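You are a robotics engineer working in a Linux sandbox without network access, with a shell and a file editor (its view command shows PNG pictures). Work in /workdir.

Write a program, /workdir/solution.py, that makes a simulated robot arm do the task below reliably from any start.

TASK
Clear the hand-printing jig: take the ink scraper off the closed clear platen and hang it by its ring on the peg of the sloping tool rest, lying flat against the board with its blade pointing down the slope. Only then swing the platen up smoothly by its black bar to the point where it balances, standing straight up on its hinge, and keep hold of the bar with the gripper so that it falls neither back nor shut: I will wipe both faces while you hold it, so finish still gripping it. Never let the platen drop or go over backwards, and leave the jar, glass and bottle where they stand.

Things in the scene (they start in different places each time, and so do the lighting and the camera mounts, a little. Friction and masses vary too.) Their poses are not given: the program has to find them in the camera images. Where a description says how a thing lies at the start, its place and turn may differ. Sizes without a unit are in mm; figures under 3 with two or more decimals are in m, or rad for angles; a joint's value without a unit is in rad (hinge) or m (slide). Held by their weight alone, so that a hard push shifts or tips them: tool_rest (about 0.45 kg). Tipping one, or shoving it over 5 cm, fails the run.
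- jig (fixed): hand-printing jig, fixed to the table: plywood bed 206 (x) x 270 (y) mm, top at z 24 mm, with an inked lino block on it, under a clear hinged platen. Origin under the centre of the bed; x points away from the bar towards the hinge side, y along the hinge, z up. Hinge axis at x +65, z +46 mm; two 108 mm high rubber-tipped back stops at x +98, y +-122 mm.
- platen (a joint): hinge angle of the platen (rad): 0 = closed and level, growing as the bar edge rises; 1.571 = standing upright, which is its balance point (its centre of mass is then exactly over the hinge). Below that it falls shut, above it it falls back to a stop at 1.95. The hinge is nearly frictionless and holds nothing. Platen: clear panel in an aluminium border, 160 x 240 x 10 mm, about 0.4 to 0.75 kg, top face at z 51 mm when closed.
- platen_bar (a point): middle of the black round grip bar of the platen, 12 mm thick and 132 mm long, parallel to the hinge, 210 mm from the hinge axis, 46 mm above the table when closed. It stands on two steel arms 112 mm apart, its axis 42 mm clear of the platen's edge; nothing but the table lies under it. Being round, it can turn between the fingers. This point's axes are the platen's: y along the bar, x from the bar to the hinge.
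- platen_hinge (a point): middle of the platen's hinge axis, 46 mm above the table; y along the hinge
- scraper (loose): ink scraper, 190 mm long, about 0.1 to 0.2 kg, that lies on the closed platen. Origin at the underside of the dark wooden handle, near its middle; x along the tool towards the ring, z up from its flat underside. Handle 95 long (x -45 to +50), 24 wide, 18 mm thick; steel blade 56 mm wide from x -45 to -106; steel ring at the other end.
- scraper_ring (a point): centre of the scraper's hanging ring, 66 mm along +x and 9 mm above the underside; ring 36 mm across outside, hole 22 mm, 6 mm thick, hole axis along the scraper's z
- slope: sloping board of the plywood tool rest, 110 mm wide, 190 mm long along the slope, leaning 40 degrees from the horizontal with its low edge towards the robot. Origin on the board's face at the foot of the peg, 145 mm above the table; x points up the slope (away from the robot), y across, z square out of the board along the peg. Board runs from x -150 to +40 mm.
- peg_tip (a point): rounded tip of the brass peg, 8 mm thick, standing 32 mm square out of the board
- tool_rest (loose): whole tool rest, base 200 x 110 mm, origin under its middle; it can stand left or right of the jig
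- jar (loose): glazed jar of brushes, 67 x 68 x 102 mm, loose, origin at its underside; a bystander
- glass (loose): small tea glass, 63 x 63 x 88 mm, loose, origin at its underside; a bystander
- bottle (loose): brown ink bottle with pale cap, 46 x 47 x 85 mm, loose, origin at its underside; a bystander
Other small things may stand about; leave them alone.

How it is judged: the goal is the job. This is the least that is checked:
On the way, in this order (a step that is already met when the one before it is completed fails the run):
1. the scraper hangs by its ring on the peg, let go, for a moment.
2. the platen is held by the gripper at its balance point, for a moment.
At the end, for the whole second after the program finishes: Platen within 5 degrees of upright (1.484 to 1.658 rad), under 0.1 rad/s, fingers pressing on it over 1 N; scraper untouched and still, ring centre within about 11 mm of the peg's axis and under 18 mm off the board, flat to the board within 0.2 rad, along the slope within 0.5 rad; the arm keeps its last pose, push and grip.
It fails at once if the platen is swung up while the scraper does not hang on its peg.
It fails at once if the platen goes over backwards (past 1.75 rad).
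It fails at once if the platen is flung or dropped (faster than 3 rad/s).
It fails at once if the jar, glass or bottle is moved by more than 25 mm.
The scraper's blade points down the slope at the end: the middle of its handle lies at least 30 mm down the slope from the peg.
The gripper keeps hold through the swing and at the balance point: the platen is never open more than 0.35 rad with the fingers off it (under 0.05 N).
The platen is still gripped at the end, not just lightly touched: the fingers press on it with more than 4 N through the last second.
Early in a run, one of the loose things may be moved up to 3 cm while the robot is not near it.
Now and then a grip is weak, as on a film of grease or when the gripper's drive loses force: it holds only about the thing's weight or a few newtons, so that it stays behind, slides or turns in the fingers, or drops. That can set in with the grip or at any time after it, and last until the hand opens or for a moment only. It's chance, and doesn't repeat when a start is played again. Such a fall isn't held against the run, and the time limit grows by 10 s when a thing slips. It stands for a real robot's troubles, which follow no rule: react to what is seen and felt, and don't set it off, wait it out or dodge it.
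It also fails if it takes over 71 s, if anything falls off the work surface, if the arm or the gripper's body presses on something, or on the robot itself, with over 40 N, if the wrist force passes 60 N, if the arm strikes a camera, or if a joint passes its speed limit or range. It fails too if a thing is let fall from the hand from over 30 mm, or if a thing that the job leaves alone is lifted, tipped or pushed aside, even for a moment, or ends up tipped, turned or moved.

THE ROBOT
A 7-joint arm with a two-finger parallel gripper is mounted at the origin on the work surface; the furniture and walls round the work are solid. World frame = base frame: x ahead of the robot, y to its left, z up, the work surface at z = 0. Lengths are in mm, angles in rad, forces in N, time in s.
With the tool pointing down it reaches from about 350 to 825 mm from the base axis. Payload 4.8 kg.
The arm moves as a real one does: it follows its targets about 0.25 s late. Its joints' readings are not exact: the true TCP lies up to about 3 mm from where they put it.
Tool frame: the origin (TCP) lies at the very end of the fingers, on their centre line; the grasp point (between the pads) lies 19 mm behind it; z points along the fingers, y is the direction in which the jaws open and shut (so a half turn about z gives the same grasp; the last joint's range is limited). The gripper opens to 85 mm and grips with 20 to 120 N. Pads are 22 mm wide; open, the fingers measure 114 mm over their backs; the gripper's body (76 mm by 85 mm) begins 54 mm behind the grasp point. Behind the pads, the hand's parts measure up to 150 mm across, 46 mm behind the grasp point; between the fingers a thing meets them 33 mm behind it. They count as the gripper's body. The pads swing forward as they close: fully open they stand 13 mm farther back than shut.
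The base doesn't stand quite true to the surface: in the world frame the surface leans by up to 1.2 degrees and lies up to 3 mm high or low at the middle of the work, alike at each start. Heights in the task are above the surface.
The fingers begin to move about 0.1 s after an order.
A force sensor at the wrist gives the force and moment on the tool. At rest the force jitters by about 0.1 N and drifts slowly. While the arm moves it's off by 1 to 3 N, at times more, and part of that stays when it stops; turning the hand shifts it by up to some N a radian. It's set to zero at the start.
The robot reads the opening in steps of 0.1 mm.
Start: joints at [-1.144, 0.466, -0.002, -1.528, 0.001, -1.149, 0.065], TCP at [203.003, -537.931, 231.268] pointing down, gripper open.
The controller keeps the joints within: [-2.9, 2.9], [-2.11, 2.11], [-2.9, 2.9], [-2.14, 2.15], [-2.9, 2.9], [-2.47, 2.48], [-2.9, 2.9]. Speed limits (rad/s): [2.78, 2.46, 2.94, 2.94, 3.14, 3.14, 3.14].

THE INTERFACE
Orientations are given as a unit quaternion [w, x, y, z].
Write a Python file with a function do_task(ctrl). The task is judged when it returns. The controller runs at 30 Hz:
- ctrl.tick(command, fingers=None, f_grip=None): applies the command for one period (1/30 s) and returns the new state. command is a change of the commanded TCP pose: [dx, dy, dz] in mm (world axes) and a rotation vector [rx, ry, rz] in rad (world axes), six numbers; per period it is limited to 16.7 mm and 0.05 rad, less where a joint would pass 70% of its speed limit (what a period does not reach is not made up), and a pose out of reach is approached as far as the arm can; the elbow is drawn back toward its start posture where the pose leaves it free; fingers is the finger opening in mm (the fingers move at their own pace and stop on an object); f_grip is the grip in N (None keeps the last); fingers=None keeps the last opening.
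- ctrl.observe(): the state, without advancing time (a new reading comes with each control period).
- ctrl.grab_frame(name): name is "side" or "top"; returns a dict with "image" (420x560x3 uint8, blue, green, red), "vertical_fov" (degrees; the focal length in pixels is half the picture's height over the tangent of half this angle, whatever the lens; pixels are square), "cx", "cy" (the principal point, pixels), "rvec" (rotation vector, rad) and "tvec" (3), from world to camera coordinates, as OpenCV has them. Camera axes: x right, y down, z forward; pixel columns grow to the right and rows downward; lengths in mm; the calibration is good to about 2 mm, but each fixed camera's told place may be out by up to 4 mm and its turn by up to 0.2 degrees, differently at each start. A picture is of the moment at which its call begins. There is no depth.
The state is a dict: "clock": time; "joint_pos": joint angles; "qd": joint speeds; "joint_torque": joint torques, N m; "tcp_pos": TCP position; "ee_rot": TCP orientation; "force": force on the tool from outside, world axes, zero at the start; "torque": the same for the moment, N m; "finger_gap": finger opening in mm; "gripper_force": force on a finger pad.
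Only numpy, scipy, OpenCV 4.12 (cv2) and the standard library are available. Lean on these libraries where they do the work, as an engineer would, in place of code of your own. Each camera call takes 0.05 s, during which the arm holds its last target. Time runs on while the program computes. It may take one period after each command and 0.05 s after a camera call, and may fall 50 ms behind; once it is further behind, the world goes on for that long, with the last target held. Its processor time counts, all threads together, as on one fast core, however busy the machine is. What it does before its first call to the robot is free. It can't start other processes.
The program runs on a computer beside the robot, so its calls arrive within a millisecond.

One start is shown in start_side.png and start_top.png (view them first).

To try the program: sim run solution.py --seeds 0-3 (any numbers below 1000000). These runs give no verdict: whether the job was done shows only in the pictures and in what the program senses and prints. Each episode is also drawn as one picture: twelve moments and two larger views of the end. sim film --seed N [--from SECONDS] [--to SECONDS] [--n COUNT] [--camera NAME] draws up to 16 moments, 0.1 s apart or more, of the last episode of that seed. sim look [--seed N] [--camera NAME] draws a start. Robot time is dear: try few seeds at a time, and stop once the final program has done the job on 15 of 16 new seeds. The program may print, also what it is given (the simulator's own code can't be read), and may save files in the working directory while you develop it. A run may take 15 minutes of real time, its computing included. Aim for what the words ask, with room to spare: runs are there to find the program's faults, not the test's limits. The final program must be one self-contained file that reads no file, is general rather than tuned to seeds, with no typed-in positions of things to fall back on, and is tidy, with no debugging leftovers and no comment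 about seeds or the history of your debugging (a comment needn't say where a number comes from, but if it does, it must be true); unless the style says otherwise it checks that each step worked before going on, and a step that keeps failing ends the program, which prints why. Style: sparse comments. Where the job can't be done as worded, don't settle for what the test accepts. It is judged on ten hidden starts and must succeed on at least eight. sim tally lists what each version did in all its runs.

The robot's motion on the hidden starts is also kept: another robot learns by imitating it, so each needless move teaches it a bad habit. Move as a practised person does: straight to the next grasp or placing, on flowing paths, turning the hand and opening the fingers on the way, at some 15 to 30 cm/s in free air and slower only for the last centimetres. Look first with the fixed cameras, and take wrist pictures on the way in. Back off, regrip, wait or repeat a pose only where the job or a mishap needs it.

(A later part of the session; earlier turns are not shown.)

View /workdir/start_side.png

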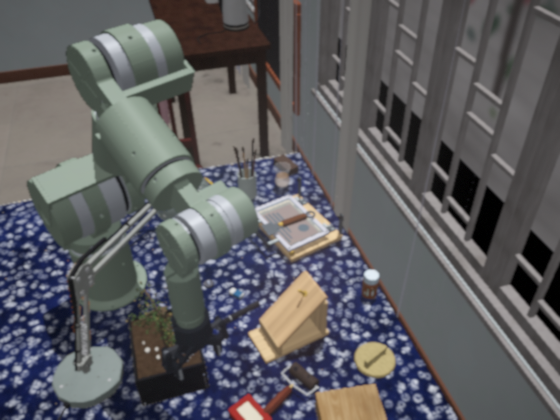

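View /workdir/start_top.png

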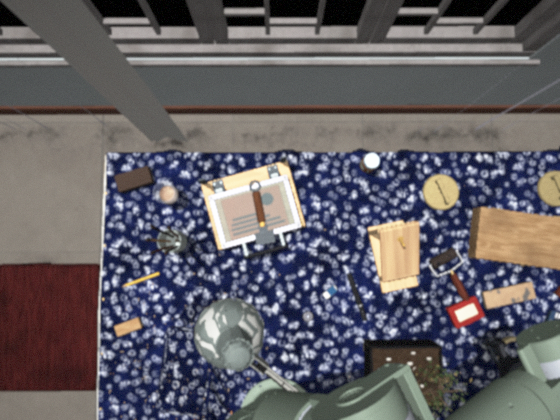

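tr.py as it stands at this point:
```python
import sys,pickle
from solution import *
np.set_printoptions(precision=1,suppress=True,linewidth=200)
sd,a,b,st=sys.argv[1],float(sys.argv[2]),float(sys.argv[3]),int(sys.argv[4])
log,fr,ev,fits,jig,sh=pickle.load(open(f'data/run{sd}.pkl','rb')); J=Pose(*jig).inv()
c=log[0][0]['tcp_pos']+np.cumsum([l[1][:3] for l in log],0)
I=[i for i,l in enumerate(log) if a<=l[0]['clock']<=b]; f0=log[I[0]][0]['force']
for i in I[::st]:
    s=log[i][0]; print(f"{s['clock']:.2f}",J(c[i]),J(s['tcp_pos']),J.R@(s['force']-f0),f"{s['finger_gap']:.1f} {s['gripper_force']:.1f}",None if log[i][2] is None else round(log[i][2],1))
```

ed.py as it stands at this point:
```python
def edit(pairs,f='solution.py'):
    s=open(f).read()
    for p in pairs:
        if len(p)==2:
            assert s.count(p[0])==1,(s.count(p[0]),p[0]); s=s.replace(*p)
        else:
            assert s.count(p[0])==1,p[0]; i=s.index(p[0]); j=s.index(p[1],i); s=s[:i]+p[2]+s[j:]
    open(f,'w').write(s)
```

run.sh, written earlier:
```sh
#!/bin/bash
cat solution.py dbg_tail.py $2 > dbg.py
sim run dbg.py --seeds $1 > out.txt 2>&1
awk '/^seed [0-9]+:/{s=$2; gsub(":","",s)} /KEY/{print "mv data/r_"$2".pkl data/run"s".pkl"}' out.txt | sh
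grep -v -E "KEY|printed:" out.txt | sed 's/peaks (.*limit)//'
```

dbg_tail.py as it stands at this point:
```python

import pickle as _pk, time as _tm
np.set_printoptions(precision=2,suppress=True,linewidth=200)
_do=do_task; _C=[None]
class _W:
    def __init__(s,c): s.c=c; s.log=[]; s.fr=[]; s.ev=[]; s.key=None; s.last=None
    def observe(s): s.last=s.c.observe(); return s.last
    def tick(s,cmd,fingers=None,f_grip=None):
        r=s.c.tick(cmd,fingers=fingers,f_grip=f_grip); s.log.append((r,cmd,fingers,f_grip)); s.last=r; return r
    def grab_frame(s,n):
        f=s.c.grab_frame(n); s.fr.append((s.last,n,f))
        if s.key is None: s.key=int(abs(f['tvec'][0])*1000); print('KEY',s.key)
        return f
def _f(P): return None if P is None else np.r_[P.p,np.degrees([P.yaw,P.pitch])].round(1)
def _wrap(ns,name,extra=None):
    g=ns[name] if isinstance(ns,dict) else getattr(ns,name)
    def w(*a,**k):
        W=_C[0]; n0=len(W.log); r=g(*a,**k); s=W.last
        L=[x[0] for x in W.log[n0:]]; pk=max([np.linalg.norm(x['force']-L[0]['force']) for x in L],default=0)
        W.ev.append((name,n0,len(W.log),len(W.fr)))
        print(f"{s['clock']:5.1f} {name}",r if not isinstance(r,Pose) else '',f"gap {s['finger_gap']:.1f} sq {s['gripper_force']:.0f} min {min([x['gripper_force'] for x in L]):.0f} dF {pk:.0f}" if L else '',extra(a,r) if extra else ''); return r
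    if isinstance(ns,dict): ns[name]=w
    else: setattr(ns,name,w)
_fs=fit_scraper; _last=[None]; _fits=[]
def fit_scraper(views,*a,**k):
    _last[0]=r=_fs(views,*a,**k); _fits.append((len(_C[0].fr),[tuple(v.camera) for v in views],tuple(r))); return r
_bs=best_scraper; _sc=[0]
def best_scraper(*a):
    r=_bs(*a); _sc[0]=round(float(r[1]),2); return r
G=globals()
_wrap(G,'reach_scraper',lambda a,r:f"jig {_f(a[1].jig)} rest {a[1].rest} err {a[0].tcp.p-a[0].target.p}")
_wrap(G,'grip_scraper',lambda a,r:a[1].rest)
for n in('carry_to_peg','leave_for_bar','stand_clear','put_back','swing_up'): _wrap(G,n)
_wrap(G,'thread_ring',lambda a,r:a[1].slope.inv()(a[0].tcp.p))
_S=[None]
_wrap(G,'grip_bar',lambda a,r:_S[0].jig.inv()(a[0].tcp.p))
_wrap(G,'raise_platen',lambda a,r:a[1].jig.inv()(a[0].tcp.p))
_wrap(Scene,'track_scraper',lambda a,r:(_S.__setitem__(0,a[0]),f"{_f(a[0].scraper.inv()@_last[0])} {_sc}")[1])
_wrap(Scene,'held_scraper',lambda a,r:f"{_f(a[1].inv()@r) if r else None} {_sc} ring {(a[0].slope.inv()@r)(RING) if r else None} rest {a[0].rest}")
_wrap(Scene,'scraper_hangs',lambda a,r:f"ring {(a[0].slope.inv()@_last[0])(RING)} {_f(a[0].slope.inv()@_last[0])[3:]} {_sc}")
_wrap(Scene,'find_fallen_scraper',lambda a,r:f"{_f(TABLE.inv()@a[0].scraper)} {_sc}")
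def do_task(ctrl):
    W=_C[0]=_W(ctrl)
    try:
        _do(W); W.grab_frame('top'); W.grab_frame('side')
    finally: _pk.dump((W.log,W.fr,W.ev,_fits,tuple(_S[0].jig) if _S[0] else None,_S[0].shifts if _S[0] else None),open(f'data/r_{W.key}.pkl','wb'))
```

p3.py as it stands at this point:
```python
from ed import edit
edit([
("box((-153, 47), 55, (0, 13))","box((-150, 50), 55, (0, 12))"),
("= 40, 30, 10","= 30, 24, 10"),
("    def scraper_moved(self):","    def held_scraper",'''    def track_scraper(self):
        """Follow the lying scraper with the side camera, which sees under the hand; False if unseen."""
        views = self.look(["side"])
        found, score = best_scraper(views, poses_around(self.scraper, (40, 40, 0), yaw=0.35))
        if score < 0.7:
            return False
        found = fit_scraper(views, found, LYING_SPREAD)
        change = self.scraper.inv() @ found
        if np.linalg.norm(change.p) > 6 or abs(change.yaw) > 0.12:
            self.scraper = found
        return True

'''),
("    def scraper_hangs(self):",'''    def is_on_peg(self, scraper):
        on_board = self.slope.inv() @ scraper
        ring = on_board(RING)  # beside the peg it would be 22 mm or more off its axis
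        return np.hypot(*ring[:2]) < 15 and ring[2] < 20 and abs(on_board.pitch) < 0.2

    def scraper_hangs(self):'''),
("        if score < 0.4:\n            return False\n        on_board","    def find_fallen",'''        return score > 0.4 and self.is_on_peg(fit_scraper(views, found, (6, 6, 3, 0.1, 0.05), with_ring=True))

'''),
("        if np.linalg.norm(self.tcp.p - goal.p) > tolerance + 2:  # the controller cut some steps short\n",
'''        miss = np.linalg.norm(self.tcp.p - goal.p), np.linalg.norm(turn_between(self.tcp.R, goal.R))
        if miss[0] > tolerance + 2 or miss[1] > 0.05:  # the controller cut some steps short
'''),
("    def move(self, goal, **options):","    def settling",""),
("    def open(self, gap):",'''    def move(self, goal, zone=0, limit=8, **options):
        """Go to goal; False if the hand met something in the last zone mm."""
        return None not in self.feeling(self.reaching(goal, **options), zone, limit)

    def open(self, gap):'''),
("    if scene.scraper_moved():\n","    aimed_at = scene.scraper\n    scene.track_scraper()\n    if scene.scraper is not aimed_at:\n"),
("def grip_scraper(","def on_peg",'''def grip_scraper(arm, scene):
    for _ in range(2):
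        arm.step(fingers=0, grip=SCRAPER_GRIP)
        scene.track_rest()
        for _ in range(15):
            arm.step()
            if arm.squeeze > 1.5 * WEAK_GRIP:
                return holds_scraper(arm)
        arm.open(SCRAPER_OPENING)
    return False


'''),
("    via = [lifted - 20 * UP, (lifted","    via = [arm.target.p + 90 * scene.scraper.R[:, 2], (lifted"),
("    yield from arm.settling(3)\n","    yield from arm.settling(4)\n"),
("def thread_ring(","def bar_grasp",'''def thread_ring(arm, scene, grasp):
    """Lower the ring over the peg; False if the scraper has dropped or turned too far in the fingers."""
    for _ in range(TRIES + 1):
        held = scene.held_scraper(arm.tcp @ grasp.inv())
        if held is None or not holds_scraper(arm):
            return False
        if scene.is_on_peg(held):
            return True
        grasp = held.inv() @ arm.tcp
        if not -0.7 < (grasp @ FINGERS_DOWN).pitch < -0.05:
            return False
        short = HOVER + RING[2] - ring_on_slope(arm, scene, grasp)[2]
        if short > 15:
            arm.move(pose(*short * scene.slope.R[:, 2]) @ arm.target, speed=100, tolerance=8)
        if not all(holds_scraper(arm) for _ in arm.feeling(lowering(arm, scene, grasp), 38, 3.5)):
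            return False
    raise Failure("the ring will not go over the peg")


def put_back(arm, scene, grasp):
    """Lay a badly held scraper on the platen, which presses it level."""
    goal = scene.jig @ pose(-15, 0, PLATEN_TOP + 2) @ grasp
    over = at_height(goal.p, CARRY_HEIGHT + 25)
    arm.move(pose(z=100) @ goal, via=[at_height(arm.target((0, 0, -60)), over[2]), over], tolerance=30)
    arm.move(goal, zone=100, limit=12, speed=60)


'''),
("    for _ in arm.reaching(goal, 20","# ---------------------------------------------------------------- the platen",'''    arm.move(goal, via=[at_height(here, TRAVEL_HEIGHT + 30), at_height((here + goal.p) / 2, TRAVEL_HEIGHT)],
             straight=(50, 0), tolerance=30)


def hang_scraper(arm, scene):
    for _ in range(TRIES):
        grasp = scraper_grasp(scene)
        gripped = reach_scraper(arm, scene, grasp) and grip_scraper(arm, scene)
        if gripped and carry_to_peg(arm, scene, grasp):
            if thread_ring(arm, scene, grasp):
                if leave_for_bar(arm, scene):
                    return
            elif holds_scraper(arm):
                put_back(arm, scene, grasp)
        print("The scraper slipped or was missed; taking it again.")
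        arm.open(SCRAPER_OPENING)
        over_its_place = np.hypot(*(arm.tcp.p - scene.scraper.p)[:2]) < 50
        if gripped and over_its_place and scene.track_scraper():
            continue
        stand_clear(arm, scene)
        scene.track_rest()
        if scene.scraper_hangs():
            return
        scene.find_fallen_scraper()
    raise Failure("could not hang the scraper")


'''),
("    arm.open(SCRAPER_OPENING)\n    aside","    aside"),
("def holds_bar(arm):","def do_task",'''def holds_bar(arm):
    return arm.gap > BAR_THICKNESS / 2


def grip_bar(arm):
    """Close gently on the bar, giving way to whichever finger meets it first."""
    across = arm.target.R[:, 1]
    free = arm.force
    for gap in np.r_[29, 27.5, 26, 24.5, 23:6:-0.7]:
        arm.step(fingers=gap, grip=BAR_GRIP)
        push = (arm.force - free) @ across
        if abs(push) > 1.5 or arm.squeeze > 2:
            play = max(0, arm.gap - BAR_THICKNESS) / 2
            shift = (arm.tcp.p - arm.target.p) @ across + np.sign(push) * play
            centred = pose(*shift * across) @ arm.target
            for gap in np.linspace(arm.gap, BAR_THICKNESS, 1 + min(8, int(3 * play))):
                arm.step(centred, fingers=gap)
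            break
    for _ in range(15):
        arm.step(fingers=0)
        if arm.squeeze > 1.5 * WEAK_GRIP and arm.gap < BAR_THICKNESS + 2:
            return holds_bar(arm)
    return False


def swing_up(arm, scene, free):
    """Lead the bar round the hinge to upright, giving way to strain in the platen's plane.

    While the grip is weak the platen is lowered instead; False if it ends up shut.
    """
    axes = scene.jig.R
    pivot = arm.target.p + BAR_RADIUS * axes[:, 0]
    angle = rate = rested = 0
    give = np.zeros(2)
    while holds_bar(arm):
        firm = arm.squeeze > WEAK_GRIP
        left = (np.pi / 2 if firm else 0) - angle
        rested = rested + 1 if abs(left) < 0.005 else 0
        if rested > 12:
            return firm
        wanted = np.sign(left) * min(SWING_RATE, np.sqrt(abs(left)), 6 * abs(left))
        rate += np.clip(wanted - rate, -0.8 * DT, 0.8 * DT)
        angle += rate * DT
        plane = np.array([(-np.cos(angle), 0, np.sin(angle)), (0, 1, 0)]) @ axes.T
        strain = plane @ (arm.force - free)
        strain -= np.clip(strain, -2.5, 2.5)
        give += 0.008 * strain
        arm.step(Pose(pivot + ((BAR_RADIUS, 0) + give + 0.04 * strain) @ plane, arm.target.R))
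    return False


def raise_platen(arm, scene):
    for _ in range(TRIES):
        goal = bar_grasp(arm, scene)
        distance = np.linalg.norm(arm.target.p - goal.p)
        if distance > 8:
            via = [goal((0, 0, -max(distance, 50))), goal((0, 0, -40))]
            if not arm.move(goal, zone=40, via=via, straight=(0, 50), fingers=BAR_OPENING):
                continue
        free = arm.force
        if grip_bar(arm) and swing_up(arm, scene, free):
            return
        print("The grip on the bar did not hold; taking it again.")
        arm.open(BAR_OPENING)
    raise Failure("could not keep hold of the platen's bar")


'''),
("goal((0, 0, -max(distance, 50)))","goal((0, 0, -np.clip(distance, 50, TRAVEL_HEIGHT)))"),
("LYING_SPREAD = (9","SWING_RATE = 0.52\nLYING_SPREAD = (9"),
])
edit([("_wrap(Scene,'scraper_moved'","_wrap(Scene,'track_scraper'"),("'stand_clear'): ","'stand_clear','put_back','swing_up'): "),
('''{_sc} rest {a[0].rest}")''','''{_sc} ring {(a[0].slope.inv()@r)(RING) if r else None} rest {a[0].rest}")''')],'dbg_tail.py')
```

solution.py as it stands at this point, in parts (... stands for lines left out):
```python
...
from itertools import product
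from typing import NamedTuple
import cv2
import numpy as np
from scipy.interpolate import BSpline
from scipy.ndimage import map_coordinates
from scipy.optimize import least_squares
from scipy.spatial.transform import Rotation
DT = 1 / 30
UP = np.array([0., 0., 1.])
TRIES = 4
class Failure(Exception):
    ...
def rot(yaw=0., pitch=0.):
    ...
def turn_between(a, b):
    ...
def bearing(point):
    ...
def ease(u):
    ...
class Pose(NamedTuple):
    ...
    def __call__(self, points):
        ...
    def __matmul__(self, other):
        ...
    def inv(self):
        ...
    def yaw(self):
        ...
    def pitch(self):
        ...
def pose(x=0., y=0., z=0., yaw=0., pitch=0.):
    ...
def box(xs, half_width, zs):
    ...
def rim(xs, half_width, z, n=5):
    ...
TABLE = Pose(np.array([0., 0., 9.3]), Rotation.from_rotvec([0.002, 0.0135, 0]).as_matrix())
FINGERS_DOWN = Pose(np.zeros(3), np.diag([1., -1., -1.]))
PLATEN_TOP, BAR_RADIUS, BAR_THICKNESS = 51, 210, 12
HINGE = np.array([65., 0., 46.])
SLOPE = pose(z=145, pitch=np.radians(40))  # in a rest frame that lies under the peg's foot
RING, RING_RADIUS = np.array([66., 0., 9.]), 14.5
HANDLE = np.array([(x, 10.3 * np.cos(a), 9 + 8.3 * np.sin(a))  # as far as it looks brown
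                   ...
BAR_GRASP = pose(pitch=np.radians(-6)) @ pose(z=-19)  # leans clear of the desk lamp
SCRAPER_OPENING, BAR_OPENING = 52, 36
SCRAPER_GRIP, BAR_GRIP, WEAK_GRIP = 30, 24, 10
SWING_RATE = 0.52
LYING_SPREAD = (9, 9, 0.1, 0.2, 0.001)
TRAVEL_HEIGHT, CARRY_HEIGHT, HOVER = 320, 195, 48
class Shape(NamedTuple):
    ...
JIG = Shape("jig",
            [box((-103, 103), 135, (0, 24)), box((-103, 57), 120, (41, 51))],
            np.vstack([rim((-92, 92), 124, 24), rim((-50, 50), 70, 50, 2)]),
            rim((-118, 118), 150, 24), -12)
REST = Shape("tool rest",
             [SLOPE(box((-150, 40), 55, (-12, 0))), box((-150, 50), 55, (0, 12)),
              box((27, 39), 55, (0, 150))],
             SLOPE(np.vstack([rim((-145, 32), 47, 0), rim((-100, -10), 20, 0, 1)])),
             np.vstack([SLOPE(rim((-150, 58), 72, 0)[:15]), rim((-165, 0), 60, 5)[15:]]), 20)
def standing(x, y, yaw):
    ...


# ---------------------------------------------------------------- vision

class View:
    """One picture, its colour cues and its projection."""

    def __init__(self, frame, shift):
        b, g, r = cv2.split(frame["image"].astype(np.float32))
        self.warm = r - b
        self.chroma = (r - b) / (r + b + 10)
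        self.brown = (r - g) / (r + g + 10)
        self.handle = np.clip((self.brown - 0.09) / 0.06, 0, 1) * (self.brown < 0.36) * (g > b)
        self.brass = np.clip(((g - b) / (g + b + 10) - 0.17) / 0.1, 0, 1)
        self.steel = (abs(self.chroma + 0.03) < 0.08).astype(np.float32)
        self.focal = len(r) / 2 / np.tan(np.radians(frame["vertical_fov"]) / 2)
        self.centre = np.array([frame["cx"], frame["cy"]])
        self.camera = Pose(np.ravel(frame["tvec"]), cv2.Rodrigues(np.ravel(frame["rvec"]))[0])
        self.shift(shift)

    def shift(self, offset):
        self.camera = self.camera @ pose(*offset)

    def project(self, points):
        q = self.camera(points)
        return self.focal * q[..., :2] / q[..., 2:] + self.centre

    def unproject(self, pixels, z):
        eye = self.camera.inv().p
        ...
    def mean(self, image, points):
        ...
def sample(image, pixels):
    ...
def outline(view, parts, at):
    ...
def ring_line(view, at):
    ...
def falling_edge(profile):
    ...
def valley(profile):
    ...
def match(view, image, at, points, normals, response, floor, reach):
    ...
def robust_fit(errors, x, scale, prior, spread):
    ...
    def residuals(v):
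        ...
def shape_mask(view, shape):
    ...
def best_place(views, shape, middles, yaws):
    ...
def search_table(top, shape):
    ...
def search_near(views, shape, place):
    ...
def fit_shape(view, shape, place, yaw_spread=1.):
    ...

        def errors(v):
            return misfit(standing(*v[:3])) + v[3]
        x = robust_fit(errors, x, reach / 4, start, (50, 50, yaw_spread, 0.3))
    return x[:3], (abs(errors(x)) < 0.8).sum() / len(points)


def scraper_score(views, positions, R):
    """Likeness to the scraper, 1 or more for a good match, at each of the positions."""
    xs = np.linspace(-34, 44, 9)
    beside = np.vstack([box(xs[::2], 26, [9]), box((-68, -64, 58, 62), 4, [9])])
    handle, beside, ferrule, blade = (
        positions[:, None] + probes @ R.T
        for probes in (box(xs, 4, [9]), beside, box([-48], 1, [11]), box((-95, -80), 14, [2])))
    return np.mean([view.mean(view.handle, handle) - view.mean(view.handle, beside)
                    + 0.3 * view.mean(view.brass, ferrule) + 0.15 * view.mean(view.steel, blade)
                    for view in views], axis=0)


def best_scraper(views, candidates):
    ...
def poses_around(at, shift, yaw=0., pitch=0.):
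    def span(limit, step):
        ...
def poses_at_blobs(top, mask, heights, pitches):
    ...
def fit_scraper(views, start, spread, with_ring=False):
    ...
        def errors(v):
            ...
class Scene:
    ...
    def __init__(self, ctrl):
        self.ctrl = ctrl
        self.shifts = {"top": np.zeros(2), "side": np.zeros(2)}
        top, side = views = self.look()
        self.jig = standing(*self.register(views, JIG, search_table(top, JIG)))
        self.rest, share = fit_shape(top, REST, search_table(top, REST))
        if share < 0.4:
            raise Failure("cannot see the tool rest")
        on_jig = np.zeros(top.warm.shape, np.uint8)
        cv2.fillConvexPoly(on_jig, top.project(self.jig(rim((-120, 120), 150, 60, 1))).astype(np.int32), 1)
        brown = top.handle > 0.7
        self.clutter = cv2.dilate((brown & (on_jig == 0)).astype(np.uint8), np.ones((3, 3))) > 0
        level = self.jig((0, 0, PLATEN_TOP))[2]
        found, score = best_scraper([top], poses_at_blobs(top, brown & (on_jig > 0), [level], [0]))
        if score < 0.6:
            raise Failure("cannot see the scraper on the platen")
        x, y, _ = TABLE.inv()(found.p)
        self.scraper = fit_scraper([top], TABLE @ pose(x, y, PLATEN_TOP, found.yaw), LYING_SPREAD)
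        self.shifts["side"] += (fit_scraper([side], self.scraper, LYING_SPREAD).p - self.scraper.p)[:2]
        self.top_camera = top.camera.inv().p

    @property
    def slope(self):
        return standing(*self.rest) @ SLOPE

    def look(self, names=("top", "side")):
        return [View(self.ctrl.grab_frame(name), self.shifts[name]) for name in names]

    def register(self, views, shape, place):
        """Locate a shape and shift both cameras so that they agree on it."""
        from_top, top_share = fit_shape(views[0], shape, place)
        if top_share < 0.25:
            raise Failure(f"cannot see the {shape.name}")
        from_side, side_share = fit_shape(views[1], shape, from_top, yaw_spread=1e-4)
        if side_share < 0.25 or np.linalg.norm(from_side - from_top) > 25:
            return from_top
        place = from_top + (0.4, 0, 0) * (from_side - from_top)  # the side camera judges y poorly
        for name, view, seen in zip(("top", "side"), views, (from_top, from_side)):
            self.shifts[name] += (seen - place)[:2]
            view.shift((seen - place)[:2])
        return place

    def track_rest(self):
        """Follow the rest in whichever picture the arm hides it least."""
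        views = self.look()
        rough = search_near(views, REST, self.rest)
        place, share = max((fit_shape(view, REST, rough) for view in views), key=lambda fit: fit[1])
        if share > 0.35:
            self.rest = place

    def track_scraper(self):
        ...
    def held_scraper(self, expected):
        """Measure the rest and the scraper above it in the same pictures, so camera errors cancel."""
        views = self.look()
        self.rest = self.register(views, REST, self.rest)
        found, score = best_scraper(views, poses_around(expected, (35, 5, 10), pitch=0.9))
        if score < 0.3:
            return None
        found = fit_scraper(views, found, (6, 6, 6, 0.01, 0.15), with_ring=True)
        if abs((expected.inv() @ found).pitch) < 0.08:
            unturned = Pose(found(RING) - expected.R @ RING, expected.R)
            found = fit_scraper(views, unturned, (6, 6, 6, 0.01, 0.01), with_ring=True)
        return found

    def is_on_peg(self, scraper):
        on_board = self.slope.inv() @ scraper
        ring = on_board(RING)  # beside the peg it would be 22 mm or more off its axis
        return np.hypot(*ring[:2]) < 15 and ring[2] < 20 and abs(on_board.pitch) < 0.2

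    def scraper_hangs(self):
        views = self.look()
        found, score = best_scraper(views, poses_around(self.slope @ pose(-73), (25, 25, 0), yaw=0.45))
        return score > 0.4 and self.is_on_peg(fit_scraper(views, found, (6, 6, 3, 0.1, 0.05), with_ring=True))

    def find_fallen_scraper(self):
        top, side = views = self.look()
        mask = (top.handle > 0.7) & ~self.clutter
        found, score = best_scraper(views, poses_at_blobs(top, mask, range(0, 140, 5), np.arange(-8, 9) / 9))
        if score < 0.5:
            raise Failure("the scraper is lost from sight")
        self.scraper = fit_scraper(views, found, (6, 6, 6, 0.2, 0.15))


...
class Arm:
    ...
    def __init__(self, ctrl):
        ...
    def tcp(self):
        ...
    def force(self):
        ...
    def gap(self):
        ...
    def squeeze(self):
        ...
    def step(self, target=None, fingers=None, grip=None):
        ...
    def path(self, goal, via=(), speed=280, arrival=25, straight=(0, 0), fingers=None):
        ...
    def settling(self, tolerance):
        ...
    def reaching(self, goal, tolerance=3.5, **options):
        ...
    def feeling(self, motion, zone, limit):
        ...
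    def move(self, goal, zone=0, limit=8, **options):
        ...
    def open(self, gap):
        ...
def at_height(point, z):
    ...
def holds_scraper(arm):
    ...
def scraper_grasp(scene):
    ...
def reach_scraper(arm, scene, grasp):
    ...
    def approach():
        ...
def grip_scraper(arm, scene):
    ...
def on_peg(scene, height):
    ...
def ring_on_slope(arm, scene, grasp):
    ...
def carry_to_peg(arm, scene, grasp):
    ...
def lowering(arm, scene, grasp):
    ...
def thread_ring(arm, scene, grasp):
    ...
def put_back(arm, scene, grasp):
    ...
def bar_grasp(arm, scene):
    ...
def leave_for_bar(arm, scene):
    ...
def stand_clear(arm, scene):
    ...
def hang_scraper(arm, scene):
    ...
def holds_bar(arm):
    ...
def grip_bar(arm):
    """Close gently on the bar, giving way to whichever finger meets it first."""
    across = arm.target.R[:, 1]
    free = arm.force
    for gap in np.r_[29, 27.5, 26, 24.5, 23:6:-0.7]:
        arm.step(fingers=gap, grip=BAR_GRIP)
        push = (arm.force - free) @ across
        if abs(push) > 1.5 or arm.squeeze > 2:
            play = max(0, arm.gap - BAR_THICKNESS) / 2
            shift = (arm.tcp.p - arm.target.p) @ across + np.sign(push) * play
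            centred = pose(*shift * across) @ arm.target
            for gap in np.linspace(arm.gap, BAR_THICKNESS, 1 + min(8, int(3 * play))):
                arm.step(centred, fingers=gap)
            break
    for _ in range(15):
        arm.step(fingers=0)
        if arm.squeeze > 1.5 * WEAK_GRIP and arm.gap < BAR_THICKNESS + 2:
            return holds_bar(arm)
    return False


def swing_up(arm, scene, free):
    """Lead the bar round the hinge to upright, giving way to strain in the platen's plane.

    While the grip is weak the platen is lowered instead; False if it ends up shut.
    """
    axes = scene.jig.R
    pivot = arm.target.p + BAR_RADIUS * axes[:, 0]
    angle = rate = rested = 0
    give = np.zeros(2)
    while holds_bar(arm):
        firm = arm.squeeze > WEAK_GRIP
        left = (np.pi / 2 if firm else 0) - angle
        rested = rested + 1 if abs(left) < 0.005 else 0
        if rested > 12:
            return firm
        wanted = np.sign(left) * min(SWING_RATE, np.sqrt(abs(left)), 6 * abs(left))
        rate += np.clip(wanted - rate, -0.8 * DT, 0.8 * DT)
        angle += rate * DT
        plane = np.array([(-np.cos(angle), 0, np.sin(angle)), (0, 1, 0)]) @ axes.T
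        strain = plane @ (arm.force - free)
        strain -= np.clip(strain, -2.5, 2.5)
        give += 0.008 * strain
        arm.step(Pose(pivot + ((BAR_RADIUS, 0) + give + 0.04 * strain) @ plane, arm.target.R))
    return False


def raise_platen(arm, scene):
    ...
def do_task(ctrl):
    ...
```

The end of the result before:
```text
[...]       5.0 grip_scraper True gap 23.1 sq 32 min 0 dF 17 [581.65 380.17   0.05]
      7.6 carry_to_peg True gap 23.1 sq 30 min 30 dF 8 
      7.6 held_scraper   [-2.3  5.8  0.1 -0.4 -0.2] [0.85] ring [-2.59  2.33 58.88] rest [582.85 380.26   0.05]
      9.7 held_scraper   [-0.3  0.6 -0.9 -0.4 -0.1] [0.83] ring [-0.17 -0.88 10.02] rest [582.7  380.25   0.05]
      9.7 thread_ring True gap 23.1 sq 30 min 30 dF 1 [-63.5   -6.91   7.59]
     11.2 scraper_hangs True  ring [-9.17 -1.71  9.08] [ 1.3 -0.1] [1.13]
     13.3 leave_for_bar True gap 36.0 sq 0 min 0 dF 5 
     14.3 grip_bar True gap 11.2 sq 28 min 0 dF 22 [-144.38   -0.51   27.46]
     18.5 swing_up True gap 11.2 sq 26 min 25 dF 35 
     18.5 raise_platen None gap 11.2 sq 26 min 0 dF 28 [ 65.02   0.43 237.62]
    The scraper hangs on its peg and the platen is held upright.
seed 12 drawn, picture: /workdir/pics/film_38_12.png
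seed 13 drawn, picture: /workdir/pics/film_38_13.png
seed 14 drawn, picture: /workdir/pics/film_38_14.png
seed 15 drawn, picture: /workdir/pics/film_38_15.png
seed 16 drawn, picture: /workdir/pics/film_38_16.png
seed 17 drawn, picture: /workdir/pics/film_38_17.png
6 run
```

```bash
cd /workdir; python3 tr.py 14 13.8 14.4 1; echo; python3 tr.py 14 14.4 18.4 8; echo; python3 tr.py 13 5 8 4
cat > inj.py <<'E'

_t0=_W.tick; _st={}
def _tick(s,cmd,fingers=None,f_grip=None):
    mode={31090:'drop_mid',23716:'drop_slope',37728:'weakbar',29267:'losebar',28814:'turn',28348:'drop_early'}[s.key]
    names=[e[0] for e in s.ev]
    def since(n): return len(s.log)-[e for e in s.ev if e[0]==n][0][2] if n in names else -1
    def loosen(k,t0,n,g):
        return g if t0<=k<t0+n else 0 if k==t0+n else fingers
    if mode=='drop_mid': fingers=loosen(since('grip_scraper'),52,4,32)
    if mode=='drop_early': fingers=loosen(since('grip_scraper'),27,4,32)
    if mode=='drop_slope': fingers=loosen(since('grip_scraper'),60,4,32)
    if mode=='losebar': fingers=loosen(since('grip_bar'),20,5,22)
    if mode=='turn' and 'h' not in _st:
        _st['h']=h=Scene.held_scraper
        def once(self,e): Scene.held_scraper=h; return h(self,e)@pose(pitch=.6)
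        Scene.held_scraper=once
    r=_t0(s,cmd,fingers,f_grip)
    if mode=='weakbar' and since('grip_bar')>80 and 'swing_up' not in names: r=dict(r,gripper_force=3.)
    return r
_W.tick=_tick
E
./run.sh 0-5 inj.py | cut -c1-150
```

```text
13.80 [-147.     0.    27.1] [-145.9   -0.3   27.7] [0. 0. 0.] 16.1 0.0 13.9
13.83 [-147.     0.    27.1] [-145.9   -0.3   27.7] [ 0.1  0.1 -0. ] 15.4 0.0 13.2
13.87 [-147.     0.    27.1] [-145.8   -0.3   27.7] [-0.1  0.   0.1] 14.7 0.0 12.5
13.90 [-147.     0.    27.1] [-145.8   -0.3   27.7] [ 0.1  0.1 -0. ] 14.0 0.0 11.8
13.93 [-147.     0.    27.1] [-145.7   -0.3   27.7] [0.1 0.1 0. ] 13.2 0.0 11.1
13.97 [-147.     0.    27.1] [-145.5   -0.3   27.7] [ 4.2 -0.1 -0.7] 12.7 2.2 10.4
14.00 [-145.3    0.    26.9] [-145.3   -0.3   27.7] [ 6.6 -0.2 -3.2] 12.0 3.6 12.6
14.03 [-145.3    0.    26.9] [-145.1   -0.3   27.8] [ 0.3 -0.6 -3.2] 11.5 15.6 0
14.07 [-145.3    0.    27.1] [-145.2   -0.3   27.8] [ 5.1 -0.5 -3. ] 11.2 24.5 None
14.10 [-145.2    0.    27.5] [-145.4   -0.3   27.8] [ 0.8  0.4 -1. ] 12.5 0.4 None
14.13 [-145.3    0.    27.7] [-145.2   -0.3   27.8] [4.  0.5 2.3] 11.2 27.8 None
14.17 [-145.2    0.    28. ] [-145.2   -0.3   27.8] [ 3.6  0.6 -1.1] 11.2 27.4 None
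14.20 [-145.2    0.    28.6] [-145.2   -0.3   27.8] [ 2.   0.1 -2.4] 11.2 27.3 None
14.23 [-145.2    0.    29.3] [-145.2   -0.3   27.9] [ 2.4  0.4 -2.9] 11.2 27.2 None
14.27 [-145.2    0.    30.3] [-145.2   -0.3   27.9] [ 2.3  0.6 -3.1] 11.2 27.2 None
14.30 [-145.2    0.    31.4] [-145.2   -0.3   27.9] [ 3.1  0.7 -3.3] 11.2 27.2 None
14.33 [-145.2    0.    32.7] [-145.2   -0.3   28.1] [ 3.7  0.8 -3.3] 11.2 27.2 None
14.37 [-145.1    0.    34.2] [-145.2   -0.3   28.4] [ 4.5  1.2 -3.1] 11.2 27.2 None
14.40 [-145.     0.    35.9] [-145.2   -0.3   28.7] [ 6.1  1.2 -3.4] 11.2 27.3 None

14.40 [-145.     0.    35.9] [-145.2   -0.3   28.7] [0. 0. 0.] 11.2 27.3 None
14.67 [-142.3    0.    55.8] [-145.3   -0.3   35.1] [ 6.1  0.1 -1. ] 11.2 27.3 None
14.93 [-136.2    0.    83.7] [-143.5   -0.2   56. ] [-1.6  1.6 -1.4] 11.2 27.3 None
15.20 [-126.5    0.1  111. ] [-137.6   -0.2   84.6] [-12.5   4.3   1.4] 11.2 27.0 None
15.47 [-113.4    0.2  136.8] [-127.6   -0.1  113. ] [-16.    2.8   3.3] 11.2 26.6 None
15.73 [-96.9  -0.1 160.7] [-114.8    0.1  138.2] [-17.3 -12.2   4.9] 11.2 26.3 None
16.00 [-77.2  -1.5 182.1] [-98.5   0.1 162.1] [-18.6  -6.    7.2] 11.2 26.0 None
16.27 [-54.3  -1.6 200.1] [-75.9   0.1 187. ] [ -4.3 -10.6  -3.4] 11.2 24.4 None
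16.53 [-29.2  -2.  215. ] [-53.8  -0.  205. ] [-15.8  -7.   10.4] 11.2 25.3 None
16.80 [ -2.7  -2.1 227.4] [-29.   -0.2 220.4] [-17.1  -6.9  15.4] 11.2 25.3 None
17.07 [ 24.5  -2.5 234.7] [ -1.4  -0.2 232.4] [-9.8 -8.3  5.9] 11.2 24.2 None
17.33 [ 45.6  -2.7 237.7] [ 24.9  -0.3 238.8] [-8.8 -6.9  6.6] 11.2 24.7 None
17.60 [ 59.1  -3.  238.5] [ 45.2  -0.4 241.3] [-8.7 -6.4  8.3] 11.2 25.1 None
17.87 [ 63.8  -3.1 238.7] [ 58.2  -0.4 242.3] [-8.  -6.7  4.4] 11.2 24.6 None
18.13 [ 64.5  -3.3 238.7] [ 62.6  -0.4 242.4] [-7.3 -3.7  1.5] 11.2 24.4 None

5.02 [-19.6  36.3  56.5] [-22.2  35.4  56.5] [0. 0. 0.] 33.8 0.0 None
5.15 [-19.6  36.3  57.1] [-22.2  35.5  56.2] [0.1 0.  3.9] 23.2 30.1 None
5.28 [-19.7  36.4  64.8] [-21.5  35.6  56.4] [-0.2  0.1 -1.8] 23.2 29.5 None
5.42 [-20.3  37.2  81.5] [-19.6  36.3  57.8] [ 0.7  0.2 -2.3] 23.2 29.5 None
5.55 [-22.6  40.1 106.7] [-22.3  36.5  64.7] [-0.1 -0.2 -2.6] 23.2 27.9 None
5.68 [-28.3  47.5 135.3] [-22.7  37.9  84.4] [-0.5 -0.2 -3.2] 22.3 27.7 None
5.82 [-32.7  53.1 148.6] [-18.3  42.5 114.8] [ 0.6  0.9 -0. ] 3.7 0.0 52
5.95 [-32.7  53.1 148.6] [-23.   48.8 143.8] [-0.5  0.3  2.4] 13.7 0.0 52
6.08 [-32.7  53.1 148.6] [-26.8  52.7 157. ] [-0.2  0.5  1.2] 33.7 0.0 52
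6.27 [-32.2  52.8 148.6] [-30.7  52.4 151.7] [0.3 0.3 0.3] 52.0 0.0 52
6.40 [-25.4  49.1 148. ] [-32.5  51.9 147.5] [0.3 0.1 0.4] 52.0 0.0 52
6.53 [-12.9  42.1 140.3] [-32.4  51.4 145.2] [ 0.5  0.1 -0.4] 52.0 0.0 52
6.72 [ -8.1  39.6 116. ] [-19.3  48.  144.3] [-0.6 -0.9  0.9] 52.0 0.0 52
6.85 [-7.8 39.6 92.7] [-11.5  44.  128.8] [ 0.2 -0.6  0.5] 52.0 0.0 52
6.98 [-7.6 39.5 77.4] [-10.4  42.7 106.6] [ 0.4 -1.  -0.7] 52.0 0.0 52
7.12 [-7.5 39.5 67.4] [-11.3  41.   86.6] [ 0.1 -0.2 -0.6] 52.0 0.0 52
7.25 [-7.4 39.5 60.8] [-11.2  40.3  74.8] [-0.3  0.1  0.1] 52.0 0.0 52
7.38 [-7.3 39.5 56.5] [-8.  41.1 69.3] [ 0.6 -0.6  0.5] 52.0 0.0 52
7.52 [-7.3 39.5 56.5] [-6.2 39.9 64.7] [ 0.4 -0.1  0.6] 52.0 0.0 None
7.65 [-7.3 39.5 56.5] [-6.4 37.1 60.1] [ 0.4 -0.   0.3] 52.0 0.0 None
7.78 [-7.3 39.5 56.5] [-6.8 35.9 57.7] [ 0.6 -0.2  0.3] 52.0 0.0 None
seed 0: ran (29.2 s)
  : {'wrist_N': 33.26, 'joint_speed': 0.32}
      3.6 track_scraper True  [ 0.  0.  0. -0.  0.] [1.31]
      4.8 reach_scraper True gap 52.0 sq 0 min 0 dF 11 jig [614.6  76.    1.2   8.1  -0.7] rest [ 558.54 -364.27   -0.25] err [-0.33 -0.77  2.78]
      5.1 grip_scraper True gap 23.1 sq 31 min 0 dF 16 [ 561.32 -381.52   -0.25]
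      7.0 carry_to_peg False gap 31.1 sq 0 min 0 dF 9 
    The scraper slipped or was missed; taking it again.
      9.9 stand_clear None gap 52.0 sq 0 min 0 dF 3 
      9.9 scraper_hangs False  ring [-65.85 527.74 -55.71] [ 28.  -34.6] [0.12]
      9.9 find_fallen_scraper None  [ 581.3 -229.2    4.1   10.2    6.6] [1.08]
     12.2 track_scraper True  [ 2.6 -0.9 -0.   0.2 -0. ] [0.77]
     13.2 reach_scraper True gap 52.0 sq 0 min 0 dF 2 jig [614.6  76.    1.2   8.1  -0.7] rest [ 561.32 -381.5    -0.25] err [-0.05 -1.26  2.24]
     13.6 grip_scraper True gap 23.0 sq 30 min 0 dF 19 [ 561.47 -381.55   -0.25]
     15.7 carry_to_peg True gap 22.9 sq 29 min 29 dF 22 
     15.7 held_scraper   [-2.9  3.6 -7.8  0.8 -6.6] [0.85] ring [-3.89  5.03 43.74] rest [ 563.64 -381.65   -0.25]
     18.0 held_scraper   [ 0.8 -0.8 -0.4  0.7 -0. ] [0.93] ring [ 0.97 -0.92 10.65] rest [ 563.53 -381.6    -0.25]
     18.0 thread_ring True gap 22.9 sq 29 min 29 dF 2 [-64.57  -4.38  15.94]
     19.5 scraper_hangs True  ring [-7.41  1.02  8.89] [1.5 0.5] [1.39]
     22.7 leave_for_bar True gap 36.0 sq 0 min 0 dF 13 
     23.6 grip_bar True gap 11.2 sq 28 min 0 dF 19 [-147.72   -0.49   27.57]
     27.8 swing_up True gap 11.2 sq 24 min 23 dF 48 
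     27.8 raise_platen None gap 11.2 sq 24 min 0 dF 35 [ 61.69   0.28 242.5 ]
    The scraper hangs on its peg and the platen is held upright.
seed 1: ran (28.0 s)
  : {'wrist_N': 24.87, 'joint_speed': 0.37}
      3.1 track_scraper True  [-0.1 -0.3 -0.   0.3 -0. ] [1.43]
      4.1 reach_scraper True gap 52.0 sq 0 min 0 dF 7 jig [599.9 -57.2   1.1   0.2  -0.8] rest [573.87 317.06   0.02] err [-1.36 -1.04  1.82]
      4.5 grip_scraper True gap 23.1 sq 32 min 0 dF 4 [596.41 307.1    0.02]
      6.6 carry_to_peg False gap 31.1 sq 0 min 0 dF 6 
    The scraper slipped or was missed; taking it again.
      9.8 stand_clear None gap 52.0 sq 0 min 0 dF 2 
      9.8 scraper_hangs False  ring [ -12.34 -374.07 -100.61] [ -2.6 -40. ] [0.08]
      9.8 find_fallen_scraper None  [363.5 332.1   9.9   2.8 -12. ] [0.9]
     11.8 track_scraper False  [0. 0. 0. 0. 0.] [0.47]
     12.8 reach_scraper True gap 52.0 sq 0 min 0 dF 5 jig [599.9 -57.2   1.1   0.2  -0.8] rest [605.87 305.71  -0.03] err [ 0.29 -0.2   2.31]
     13.2 grip_scraper True gap 22.3 sq 29 min 0 dF 16 [606.13 305.75  -0.02]
     15.6 carry_to_peg True gap 22.1 sq 30 min 29 dF 20 
     15.6 held_scraper   [  1.1   9.9 -12.5   0.1  11.3] [0.83] ring [-0.41  9.55 58.52] rest [606.08 305.71  -0.03]
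     17.8 held_scraper   [ 0.8 -1.2 -0.9  0.9  1. ] [0.85] ring [ 1.27 -0.36 11.48] rest [605.98 305.79  -0.03]
     17.8 thread_ring True gap 22.1 sq 29 min 29 dF 2 [-62.87 -10.16  20.15]
     19.3 scraper_hangs True  ring [-9.28  1.82  9.16] [3.  0.6] [1.17]
     21.5 leave_for_bar True gap 36.0 sq 0 min 0 dF 8 
     22.4 grip_bar True gap 11.5 sq 16 min 0 dF 6 [-146.11   -0.4    28.1 ]
     26.6 swing_up True gap 11.2 sq 26 min 0 dF 28 
     26.6 raise_platen None gap 11.2 sq 26 min 0 dF 26 [ 63.5   -1.09 238.69]
    The scraper hangs on its peg and the platen is held upright.
seed 2: stopped at 21.82 s: the force at the wrist passed 60 N (21.82 s)
  : {'wrist_N': 60.23, 'joint_speed': 0.4}
      3.3 track_scraper True  [ 0.  -0.  -0.   0.5 -0. ] [1.35]
      4.4 reach_scraper True gap 52.0 sq 0 min 0 dF 3 jig [603.    7.1   1.2   1.2  -0.8] rest [ 595.16 -343.55   -0.18] err [-0.75 -1.43  1.79]
      4.8 grip_scraper True gap 23.2 sq 32 min 0 dF 19 [ 611.04 -334.29   -0.17]
      7.4 carry_to_peg True gap 23.2 sq 30 min 29 dF 5 
      7.4 held_scraper   [ 3.8  3.9 -0.5  0.8 -0.1] [0.9] ring [ 5.09  5.27 57.49] rest [ 611.2  -333.8    -0.18]
      9.6 held_scraper   [-0.4 -0.2 -2.4  0.2  0.3] [0.82] ring [-0.68 -0.73  9.25] rest [ 611.24 -333.74   -0.18]
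      9.6 thread_ring True gap 23.2 sq 30 min 30 dF 2 [-70.15  -4.73   8.27]
     11.1 scraper_hangs True  ring [-7.41 -0.82  9.11] [-0.6  0.6] [1.42]
     14.0 leave_for_bar True gap 36.0 sq 0 min 0 dF 3 
     14.8 grip_bar True gap 11.2 sq 27 min 0 dF 22 [-150.62   -0.4    28.05]
seed 3: ran (23.52 s)
  : {'wrist_N': 28.98, 'joint_speed': 0.44}
      3.4 track_scraper True  [-0.  -1.7 -0.   0.2 -0. ] [1.29]
      4.4 reach_scraper True gap 52.0 sq 0 min 0 dF 3 jig [644.2  23.6   0.6   1.8  -0.8] rest [ 645.22 -306.92    0.01] err [-0.52 -1.34  2.17]
      4.8 grip_scraper True gap 23.2 sq 32 min 0 dF 24 [ 666.18 -314.59    0.01]
      7.3 carry_to_peg True gap 23.2 sq 29 min 29 dF 13 
      7.3 held_scraper   [ 2.  -1.9 -1.5  0.8 -0.2] [0.95] ring [ 2.76  0.66 56.62] rest [ 666.54 -314.71    0.01]
      9.2 held_scraper   [-0.1 -0.2 -0.9  0.6 -0.1] [0.92] ring [-0.27  0.39 10.18] rest [ 666.55 -314.66    0.01]
      9.2 thread_ring True gap 23.2 sq 29 min 29 dF 1 [-68.2    2.01   8.85]
     10.7 scraper_hangs True  ring [-8.88 -0.38  8.87] [-0.3  0.1] [1.3]
     13.4 leave_for_bar True gap 36.0 sq 0 min 0 dF 4 
     14.4 grip_bar True gap 11.2 sq 28 min 0 dF 24 [-148.05   -0.48   27.61]
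     15.5 swing_up False gap 3.7 sq 0 min 0 dF 20 
    The grip on the bar did not hold; taking it again.
     17.9 grip_bar True gap 11.2 sq 28 min 0 dF 14 [-148.19   -0.57   27.12]
     22.1 swing_up True gap 11.2 sq 25 min 25 dF 36 
     22.1 raise_platen None gap 11.2 sq 25 min 0 dF 31 [ 60.7   -0.02 241.14]
    The scraper hangs on its peg and the platen is held upright.
seed 4: stopped at 19.02 s: the force at the wrist passed 60 N (19.02 s)
  : {'wrist_N': 60.21, 'joint_speed': 0.41}
      3.5 track_scraper True  [-0.3 -1.8  0.   0.3 -0. ] [1.07]
      4.6 reach_scraper True gap 52.0 sq 0 min 0 dF 5 jig [577.2 108.6   1.7   2.7  -0.8] rest [593.99 342.78  -0.01] err [-1.2  -1.51  1.61]
      4.9 grip_scraper True gap 23.1 sq 31 min 0 dF 9 [611.6  333.44  -0.02]
      7.4 carry_to_peg True gap 23.1 sq 31 min 31 dF 3 
      7.4 held_scraper   [ 0.8  5.5 -2.2 -0.4 -0.1] [0.87] ring [-1.44  1.42 56.48] rest [612.66 333.9   -0.01]
      7.4 thread_ring False  [-68.26  -3.62  55.55]
     11.7 put_back None gap 23.1 sq 31 min 31 dF 3 
    The scraper slipped or was missed; taking it again.
     12.0 track_scraper False  [-102.1  218.3   87.2   14.6   39.8] [0.69]
     15.1 stand_clear None gap 52.0 sq 0 min 0 dF 2 
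     15.1 scraper_hangs False  ring [-1.01  1.4  56.11] [-0.4 -0.2] [0.11]
     15.1 find_fallen_scraper None  [566.1 111.1  45.1   3.3  -0.8] [1.34]
     17.5 track_scraper True  [-1.8 -1.8 -0.   1.1 -0. ] [0.94]
     18.5 reach_scraper True gap 52.0 sq 0 min 0 dF 3 jig [577.2 108.6   1.7   2.7  -0.8] rest [612.1  333.95  -0.01] err [ 0.3  -0.39  2.41]
     18.8 grip_scraper True gap 24.2 sq 21 min 0 dF 42 [610.48 330.46  -0.02]
seed 5: ran (26.63 s)
  : {'wrist_N': 28.53, 'joint_speed': 0.43}
      3.1 track_scraper True  [ 0.1 -0.2 -0.  -0.1  0. ] [1.45]
      4.1 reach_scraper True gap 52.0 sq 0 min 0 dF 3 jig [613.3 -44.    0.9 -13.7  -0.8] rest [ 611.74 -340.82   -0.14] err [ 0.01 -2.02  2.75]
      4.5 grip_scraper True gap 23.1 sq 33 min 0 dF 30 [ 585.47 -328.77   -0.14]
      5.5 carry_to_peg False gap 31.1 sq 0 min 0 dF 33 
    The scraper slipped or was missed; taking it again.
      8.3 stand_clear None gap 52.0 sq 0 min 0 dF 3 
      8.3 scraper_hangs False  ring [-36.32 243.7  -80.48] [-25.5 -35.5] [0.1]
      8.3 find_fallen_scraper None  [ 585.7 -126.7   50.1  -12.9    0.4] [1.41]
     10.5 track_scraper True  [ 1.6 -0.5 -0.  -0.7  0. ] [1.45]
     11.5 reach_scraper True gap 52.0 sq 0 min 0 dF 2 jig [613.3 -44.    0.9 -13.7  -0.8] rest [ 585.42 -328.73   -0.14] err [ 0.23 -0.44  2.21]
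     11.9 grip_scraper True gap 23.1 sq 32 min 0 dF 16 [ 585.43 -328.74   -0.14]
     14.1 carry_to_peg True gap 23.1 sq 30 min 30 dF 19 
     14.1 held_scraper   [-1.7  2.5 -2.4  0.6 -0.5] [0.91] ring [-1.82  3.85 55.96] rest [ 586.89 -329.15   -0.14]
     16.3 held_scraper   [-0.6 -0.2 -1.   0.5 -0.3] [0.88] ring [-0.02  0.38  9.92] rest [ 586.76 -329.1    -0.14]
     16.3 thread_ring True gap 23.1 sq 30 min 30 dF 1 [-63.86  -2.29  10.09]
     17.8 scraper_hangs True  ring [-9.13  0.46  8.13] [ 0.3 -0. ] [1.29]
     20.1 leave_for_bar True gap 36.0 sq 0 min 0 dF 8 
     21.1 grip_bar True gap 11.2 sq 28 min 0 dF 22 [-147.07   -0.29   27.52]
     25.2 swing_up True gap 11.2 sq 26 min 23 dF 42 
     25.2 raise_platen None gap 11.2 sq 26 min 0 dF 27 [ 62.64   0.82 241.23]
    The scraper hangs on its peg and the platen is held upright.
seed 0 drawn, picture: /workdir/pics/film_44_0.png
seed 1 drawn, picture: /workdir/pics/film_44_1.png
seed 2 drawn, picture: /workdir/pics/film_44_2.png
seed 3 drawn, picture: /workdir/pics/film_44_3.png
seed 4 drawn, picture: /workdir/pics/film_44_4.png
seed 5 drawn, picture: /workdir/pics/film_44_5.png
6 run
```

```bash
cd /workdir; cat > p4.py <<'E'
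from ed import edit
edit([
("    def __init__(self, frame, shift):","    def __init__(self, frame, offset):"),
("        self.shift(shift)\n","    def project",'''        self.offset = np.zeros(2)
        self.shift(offset)

    def shift(self, offset):
        self.offset = self.offset + offset[:2]
        self.camera = self.camera @ pose(*offset[:2])

'''),
('        self.shifts = {"top": np.zeros(2)','        self.offsets = {"top": np.zeros(2)'),
('        self.shifts["side"] += (fit','        self.top_camera','''        side.shift(fit_scraper([side], self.scraper, LYING_SPREAD).p - self.scraper.p)
        self.offsets = {"top": top.offset, "side": side.offset}
'''),
("self.shifts[name]) for name","self.offsets[name]) for name"),
("    def register(self, views","    def track_rest",""),
("def scraper_score(",'''def register(views, shape, place):
    """Locate a shape and shift the top and side views so that they agree on it."""
    top, side = views
    from_top, top_share = fit_shape(top, shape, place)
    if top_share < 0.25:
        raise Failure(f"cannot see the {shape.name}")
    from_side, side_share = fit_shape(side, shape, from_top, yaw_spread=1e-4)
    if side_share < 0.25 or np.linalg.norm(from_side - from_top) > 25:
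        return from_top
    place = from_top + (0.4, 0, 0) * (from_side - from_top)  # the side camera judges y poorly
    top.shift(from_top - place)
    side.shift(from_side - place)
    return place


def scraper_score('''),
("self.register(views, JIG","register(views, JIG"),
("self.register(views, REST","register(views, REST"),
("    def scraper_hangs(self):\n        views = self.look()\n","    def scraper_hangs(self):\n        views = self.look()\n        self.rest = register(views, REST, self.rest)\n"),
("        top, side = views = self.look()\n        mask","        views = self.look()\n        mask"),
("(top.handle > 0.7) & ~self.clutter\n","\n\n# -------",'''(views[0].handle > 0.7) & ~self.clutter
        found, score = best_scraper(views, poses_at_blobs(views[0], mask, range(0, 140, 5), np.arange(-8, 9) / 9))
        if score < 0.5:
            raise Failure("the scraper is lost from sight")
        found = TABLE.inv() @ fit_scraper(views, found, (6, 6, 6, 0.2, 0.15))
        x, y, _ = (self.jig.inv() @ TABLE @ found).p
        level = PLATEN_TOP if -103 < x < 57 and abs(y) < 120 else 0
        if found.p[2] < level + 4 and abs(found.pitch) < 0.15:
            self.scraper = TABLE @ pose(*found.p[:2], level, found.yaw)
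        else:  # propped on something, so its height is less sure: aim high
            self.scraper = TABLE @ found @ pose(z=2)
'''),
("            for gap in np.linspace(arm.gap, BAR_THICKNESS, 1 + min(8, int(3 * play))):\n                arm.step(centred, fingers=gap)\n",
'''            pause = np.linspace(arm.gap, BAR_THICKNESS, 8) if play > 1 else [0]
            for opening in pause:
                arm.step(centred, fingers=opening)
'''),
("        left = (np.pi / 2 if firm else 0) - angle\n","        rate += np.clip",'''        left = (np.pi / 2 if firm else -0.08) - angle
        rested = rested + 1 if abs(left) < 0.005 else 0
        if rested > 12:
            return firm
        if rate < 0 and angle < 0.1 and (arm.force - free)[2] > 3:
            return False
        limit = SWING_RATE if firm else np.clip(angle, 0.07, SWING_RATE)
        wanted = np.sign(left) * min(limit, np.sqrt(abs(left)), 6 * abs(left))
'''),
])
edit([("_S[0].shifts","_S[0].offsets")],'dbg_tail.py')
E
python3 p4.py; ./run.sh 2 inj.py | cut -c1-150|tail -14; ./run.sh 4 inj.py | cut -c1-150; ./run.sh 1 inj.py | cut -c1-150
```

```text
      7.4 held_scraper   [ 3.8  3.9 -0.5  0.8 -0.1] [0.9] ring [ 5.09  5.27 57.49] rest [ 611.2  -333.8    -0.18]
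      9.6 held_scraper   [-0.4 -0.2 -2.4  0.2  0.3] [0.82] ring [-0.7  -0.73  9.24] rest [ 611.24 -333.73   -0.18]
      9.6 thread_ring True gap 23.2 sq 30 min 30 dF 2 [-70.16  -4.73   8.27]
     11.1 scraper_hangs True  ring [-7.68 -0.85  9.19] [-0.8  0.6] [1.42]
     14.0 leave_for_bar True gap 36.0 sq 0 min 0 dF 3 
     14.8 grip_bar True gap 11.2 sq 27 min 0 dF 31 [-150.55   -0.45   27.97]
     23.1 swing_up False gap 11.0 sq 26 min 23 dF 60 
    The grip on the bar did not hold; taking it again.
     24.4 grip_bar True gap 11.2 sq 28 min 0 dF 35 [-150.85   -0.36   27.63]
     28.5 swing_up True gap 11.2 sq 25 min 25 dF 54 
     28.5 raise_platen None gap 11.2 sq 25 min 0 dF 64 [ 55.17   1.01 239.4 ]
    The scraper hangs on its peg and the platen is held upright.
seed 2 drawn, picture: /workdir/pics/film_45_2.png
1 run
seed 4: ran (33.48 s)
  : {'wrist_N': 45.79, 'joint_speed': 0.44}
      3.5 track_scraper True  [-0.3 -1.8  0.   0.3 -0. ] [1.07]
      4.6 reach_scraper True gap 52.0 sq 0 min 0 dF 5 jig [577.2 108.6   1.7   2.7  -0.8] rest [593.99 342.78  -0.01] err [-1.2  -1.51  1.61]
      4.9 grip_scraper True gap 23.1 sq 31 min 0 dF 9 [611.6  333.44  -0.02]
      7.4 carry_to_peg True gap 23.1 sq 31 min 31 dF 3 
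      7.4 held_scraper   [ 0.9  5.4 -2.  -0.4 -0.1] [0.86] ring [-1.35  1.33 56.65] rest [612.66 333.9   -0.01]
      7.4 thread_ring False  [-68.27  -3.62  55.55]
     11.7 put_back None gap 23.1 sq 31 min 31 dF 3 
    The scraper slipped or was missed; taking it again.
     12.0 track_scraper False  [-102.2  218.2   87.4   14.5   39.8] [0.68]
     15.1 stand_clear None gap 52.0 sq 0 min 0 dF 2 
     15.1 scraper_hangs False  ring [-0.93  1.33 56.3 ] [-0.4 -0.2] [0.11]
     15.1 find_fallen_scraper None  [565.4 110.7  51.    2.9   0. ] [1.33]
     17.5 track_scraper True  [-2.8 -1.7 -0.  -0.1 -0. ] [0.95]
     18.5 reach_scraper True gap 52.0 sq 0 min 0 dF 3 jig [577.2 108.6   1.7   2.7  -0.8] rest [612.12 333.91  -0.01] err [ 0.29 -0.4   2.27]
     18.8 grip_scraper True gap 23.1 sq 32 min 0 dF 18 [610.88 337.16  -0.02]
     21.1 carry_to_peg True gap 23.1 sq 30 min 30 dF 21 
     21.1 held_scraper   [-3.9  6.1 -5.1 -0.4  0. ] [0.86] ring [-2.62  7.68 55.  ] rest [612.68 333.93  -0.01]
     23.4 held_scraper   [-0.7  0.4  0.  -0.8 -0.4] [0.89] ring [-0.21 -0.69 11.16] rest [612.57 333.86  -0.01]
     23.4 thread_ring True gap 23.1 sq 30 min 30 dF 1 [-61.66  -6.23  13.08]
     24.9 scraper_hangs True  ring [-11.84  -0.89   4.82] [-0.1  0.1] [1.39]
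     27.1 leave_for_bar True gap 36.0 sq 0 min 0 dF 6 
     27.9 grip_bar True gap 11.2 sq 28 min 0 dF 23 [-143.34   -0.75   26.92]
     32.1 swing_up True gap 11.2 sq 30 min 27 dF 49 
     32.1 raise_platen None gap 11.2 sq 30 min 0 dF 49 [ 66.07   0.87 232.82]
    The scraper hangs on its peg and the platen is held upright.
seed 4 drawn, picture: /workdir/pics/film_46_4.png
1 run
seed 1: ran (28.13 s)
  : {'wrist_N': 37.92, 'joint_speed': 0.37}
      3.1 track_scraper True  [-0.1 -0.3 -0.   0.3 -0. ] [1.43]
      4.1 reach_scraper True gap 52.0 sq 0 min 0 dF 7 jig [599.9 -57.2   1.1   0.2  -0.8] rest [573.87 317.06   0.02] err [-1.36 -1.04  1.82]
      4.5 grip_scraper True gap 23.1 sq 32 min 0 dF 4 [596.41 307.1    0.02]
      6.6 carry_to_peg False gap 31.1 sq 0 min 0 dF 6 
    The scraper slipped or was missed; taking it again.
      9.8 stand_clear None gap 52.0 sq 0 min 0 dF 2 
      9.8 scraper_hangs False  ring [ -13.47 -374.18  -99.66] [ -2.7 -39.9] [0.08]
      9.8 find_fallen_scraper None  [364.3 332.6   0.    4.9  -0. ] [0.9]
     11.8 track_scraper False  [-0.  -0.   0.2 -0.  -0.7] [0.44]
     12.8 reach_scraper True gap 52.0 sq 0 min 0 dF 4 jig [599.9 -57.2   1.1   0.2  -0.8] rest [606.44 305.67  -0.03] err [-0.68  0.72  2.63]
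     13.2 grip_scraper True gap 23.1 sq 32 min 0 dF 24 [606.36 305.72  -0.02]
     15.4 carry_to_peg True gap 23.1 sq 30 min 30 dF 28 
     15.4 held_scraper   [-2.9  9.  -4.1 -0.4 -0.1] [0.81] ring [-1.5   8.19 54.5 ] rest [606.73 305.68  -0.02]
     17.8 held_scraper   [ 0.   0.5  0.4 -0.6  0.2] [0.9] ring [ 0.49 -0.36 11.84] rest [606.64 305.68  -0.02]
     17.8 thread_ring True gap 23.1 sq 30 min 30 dF 1 [-62.6   -9.25  11.73]
     19.2 scraper_hangs True  ring [-8.8   0.71  8.73] [0.8 0.5] [1.34]
     21.7 leave_for_bar True gap 36.0 sq 0 min 0 dF 8 
     22.6 grip_bar True gap 11.5 sq 16 min 0 dF 5 [-146.16   -0.42   27.67]
     26.7 swing_up True gap 11.2 sq 27 min 25 dF 26 
     26.7 raise_platen None gap 11.2 sq 27 min 0 dF 27 [ 63.47  -1.08 237.92]
    The scraper hangs on its peg and the platen is held upright.
seed 1 drawn, picture: /workdir/pics/film_47_1.png
1 run
```

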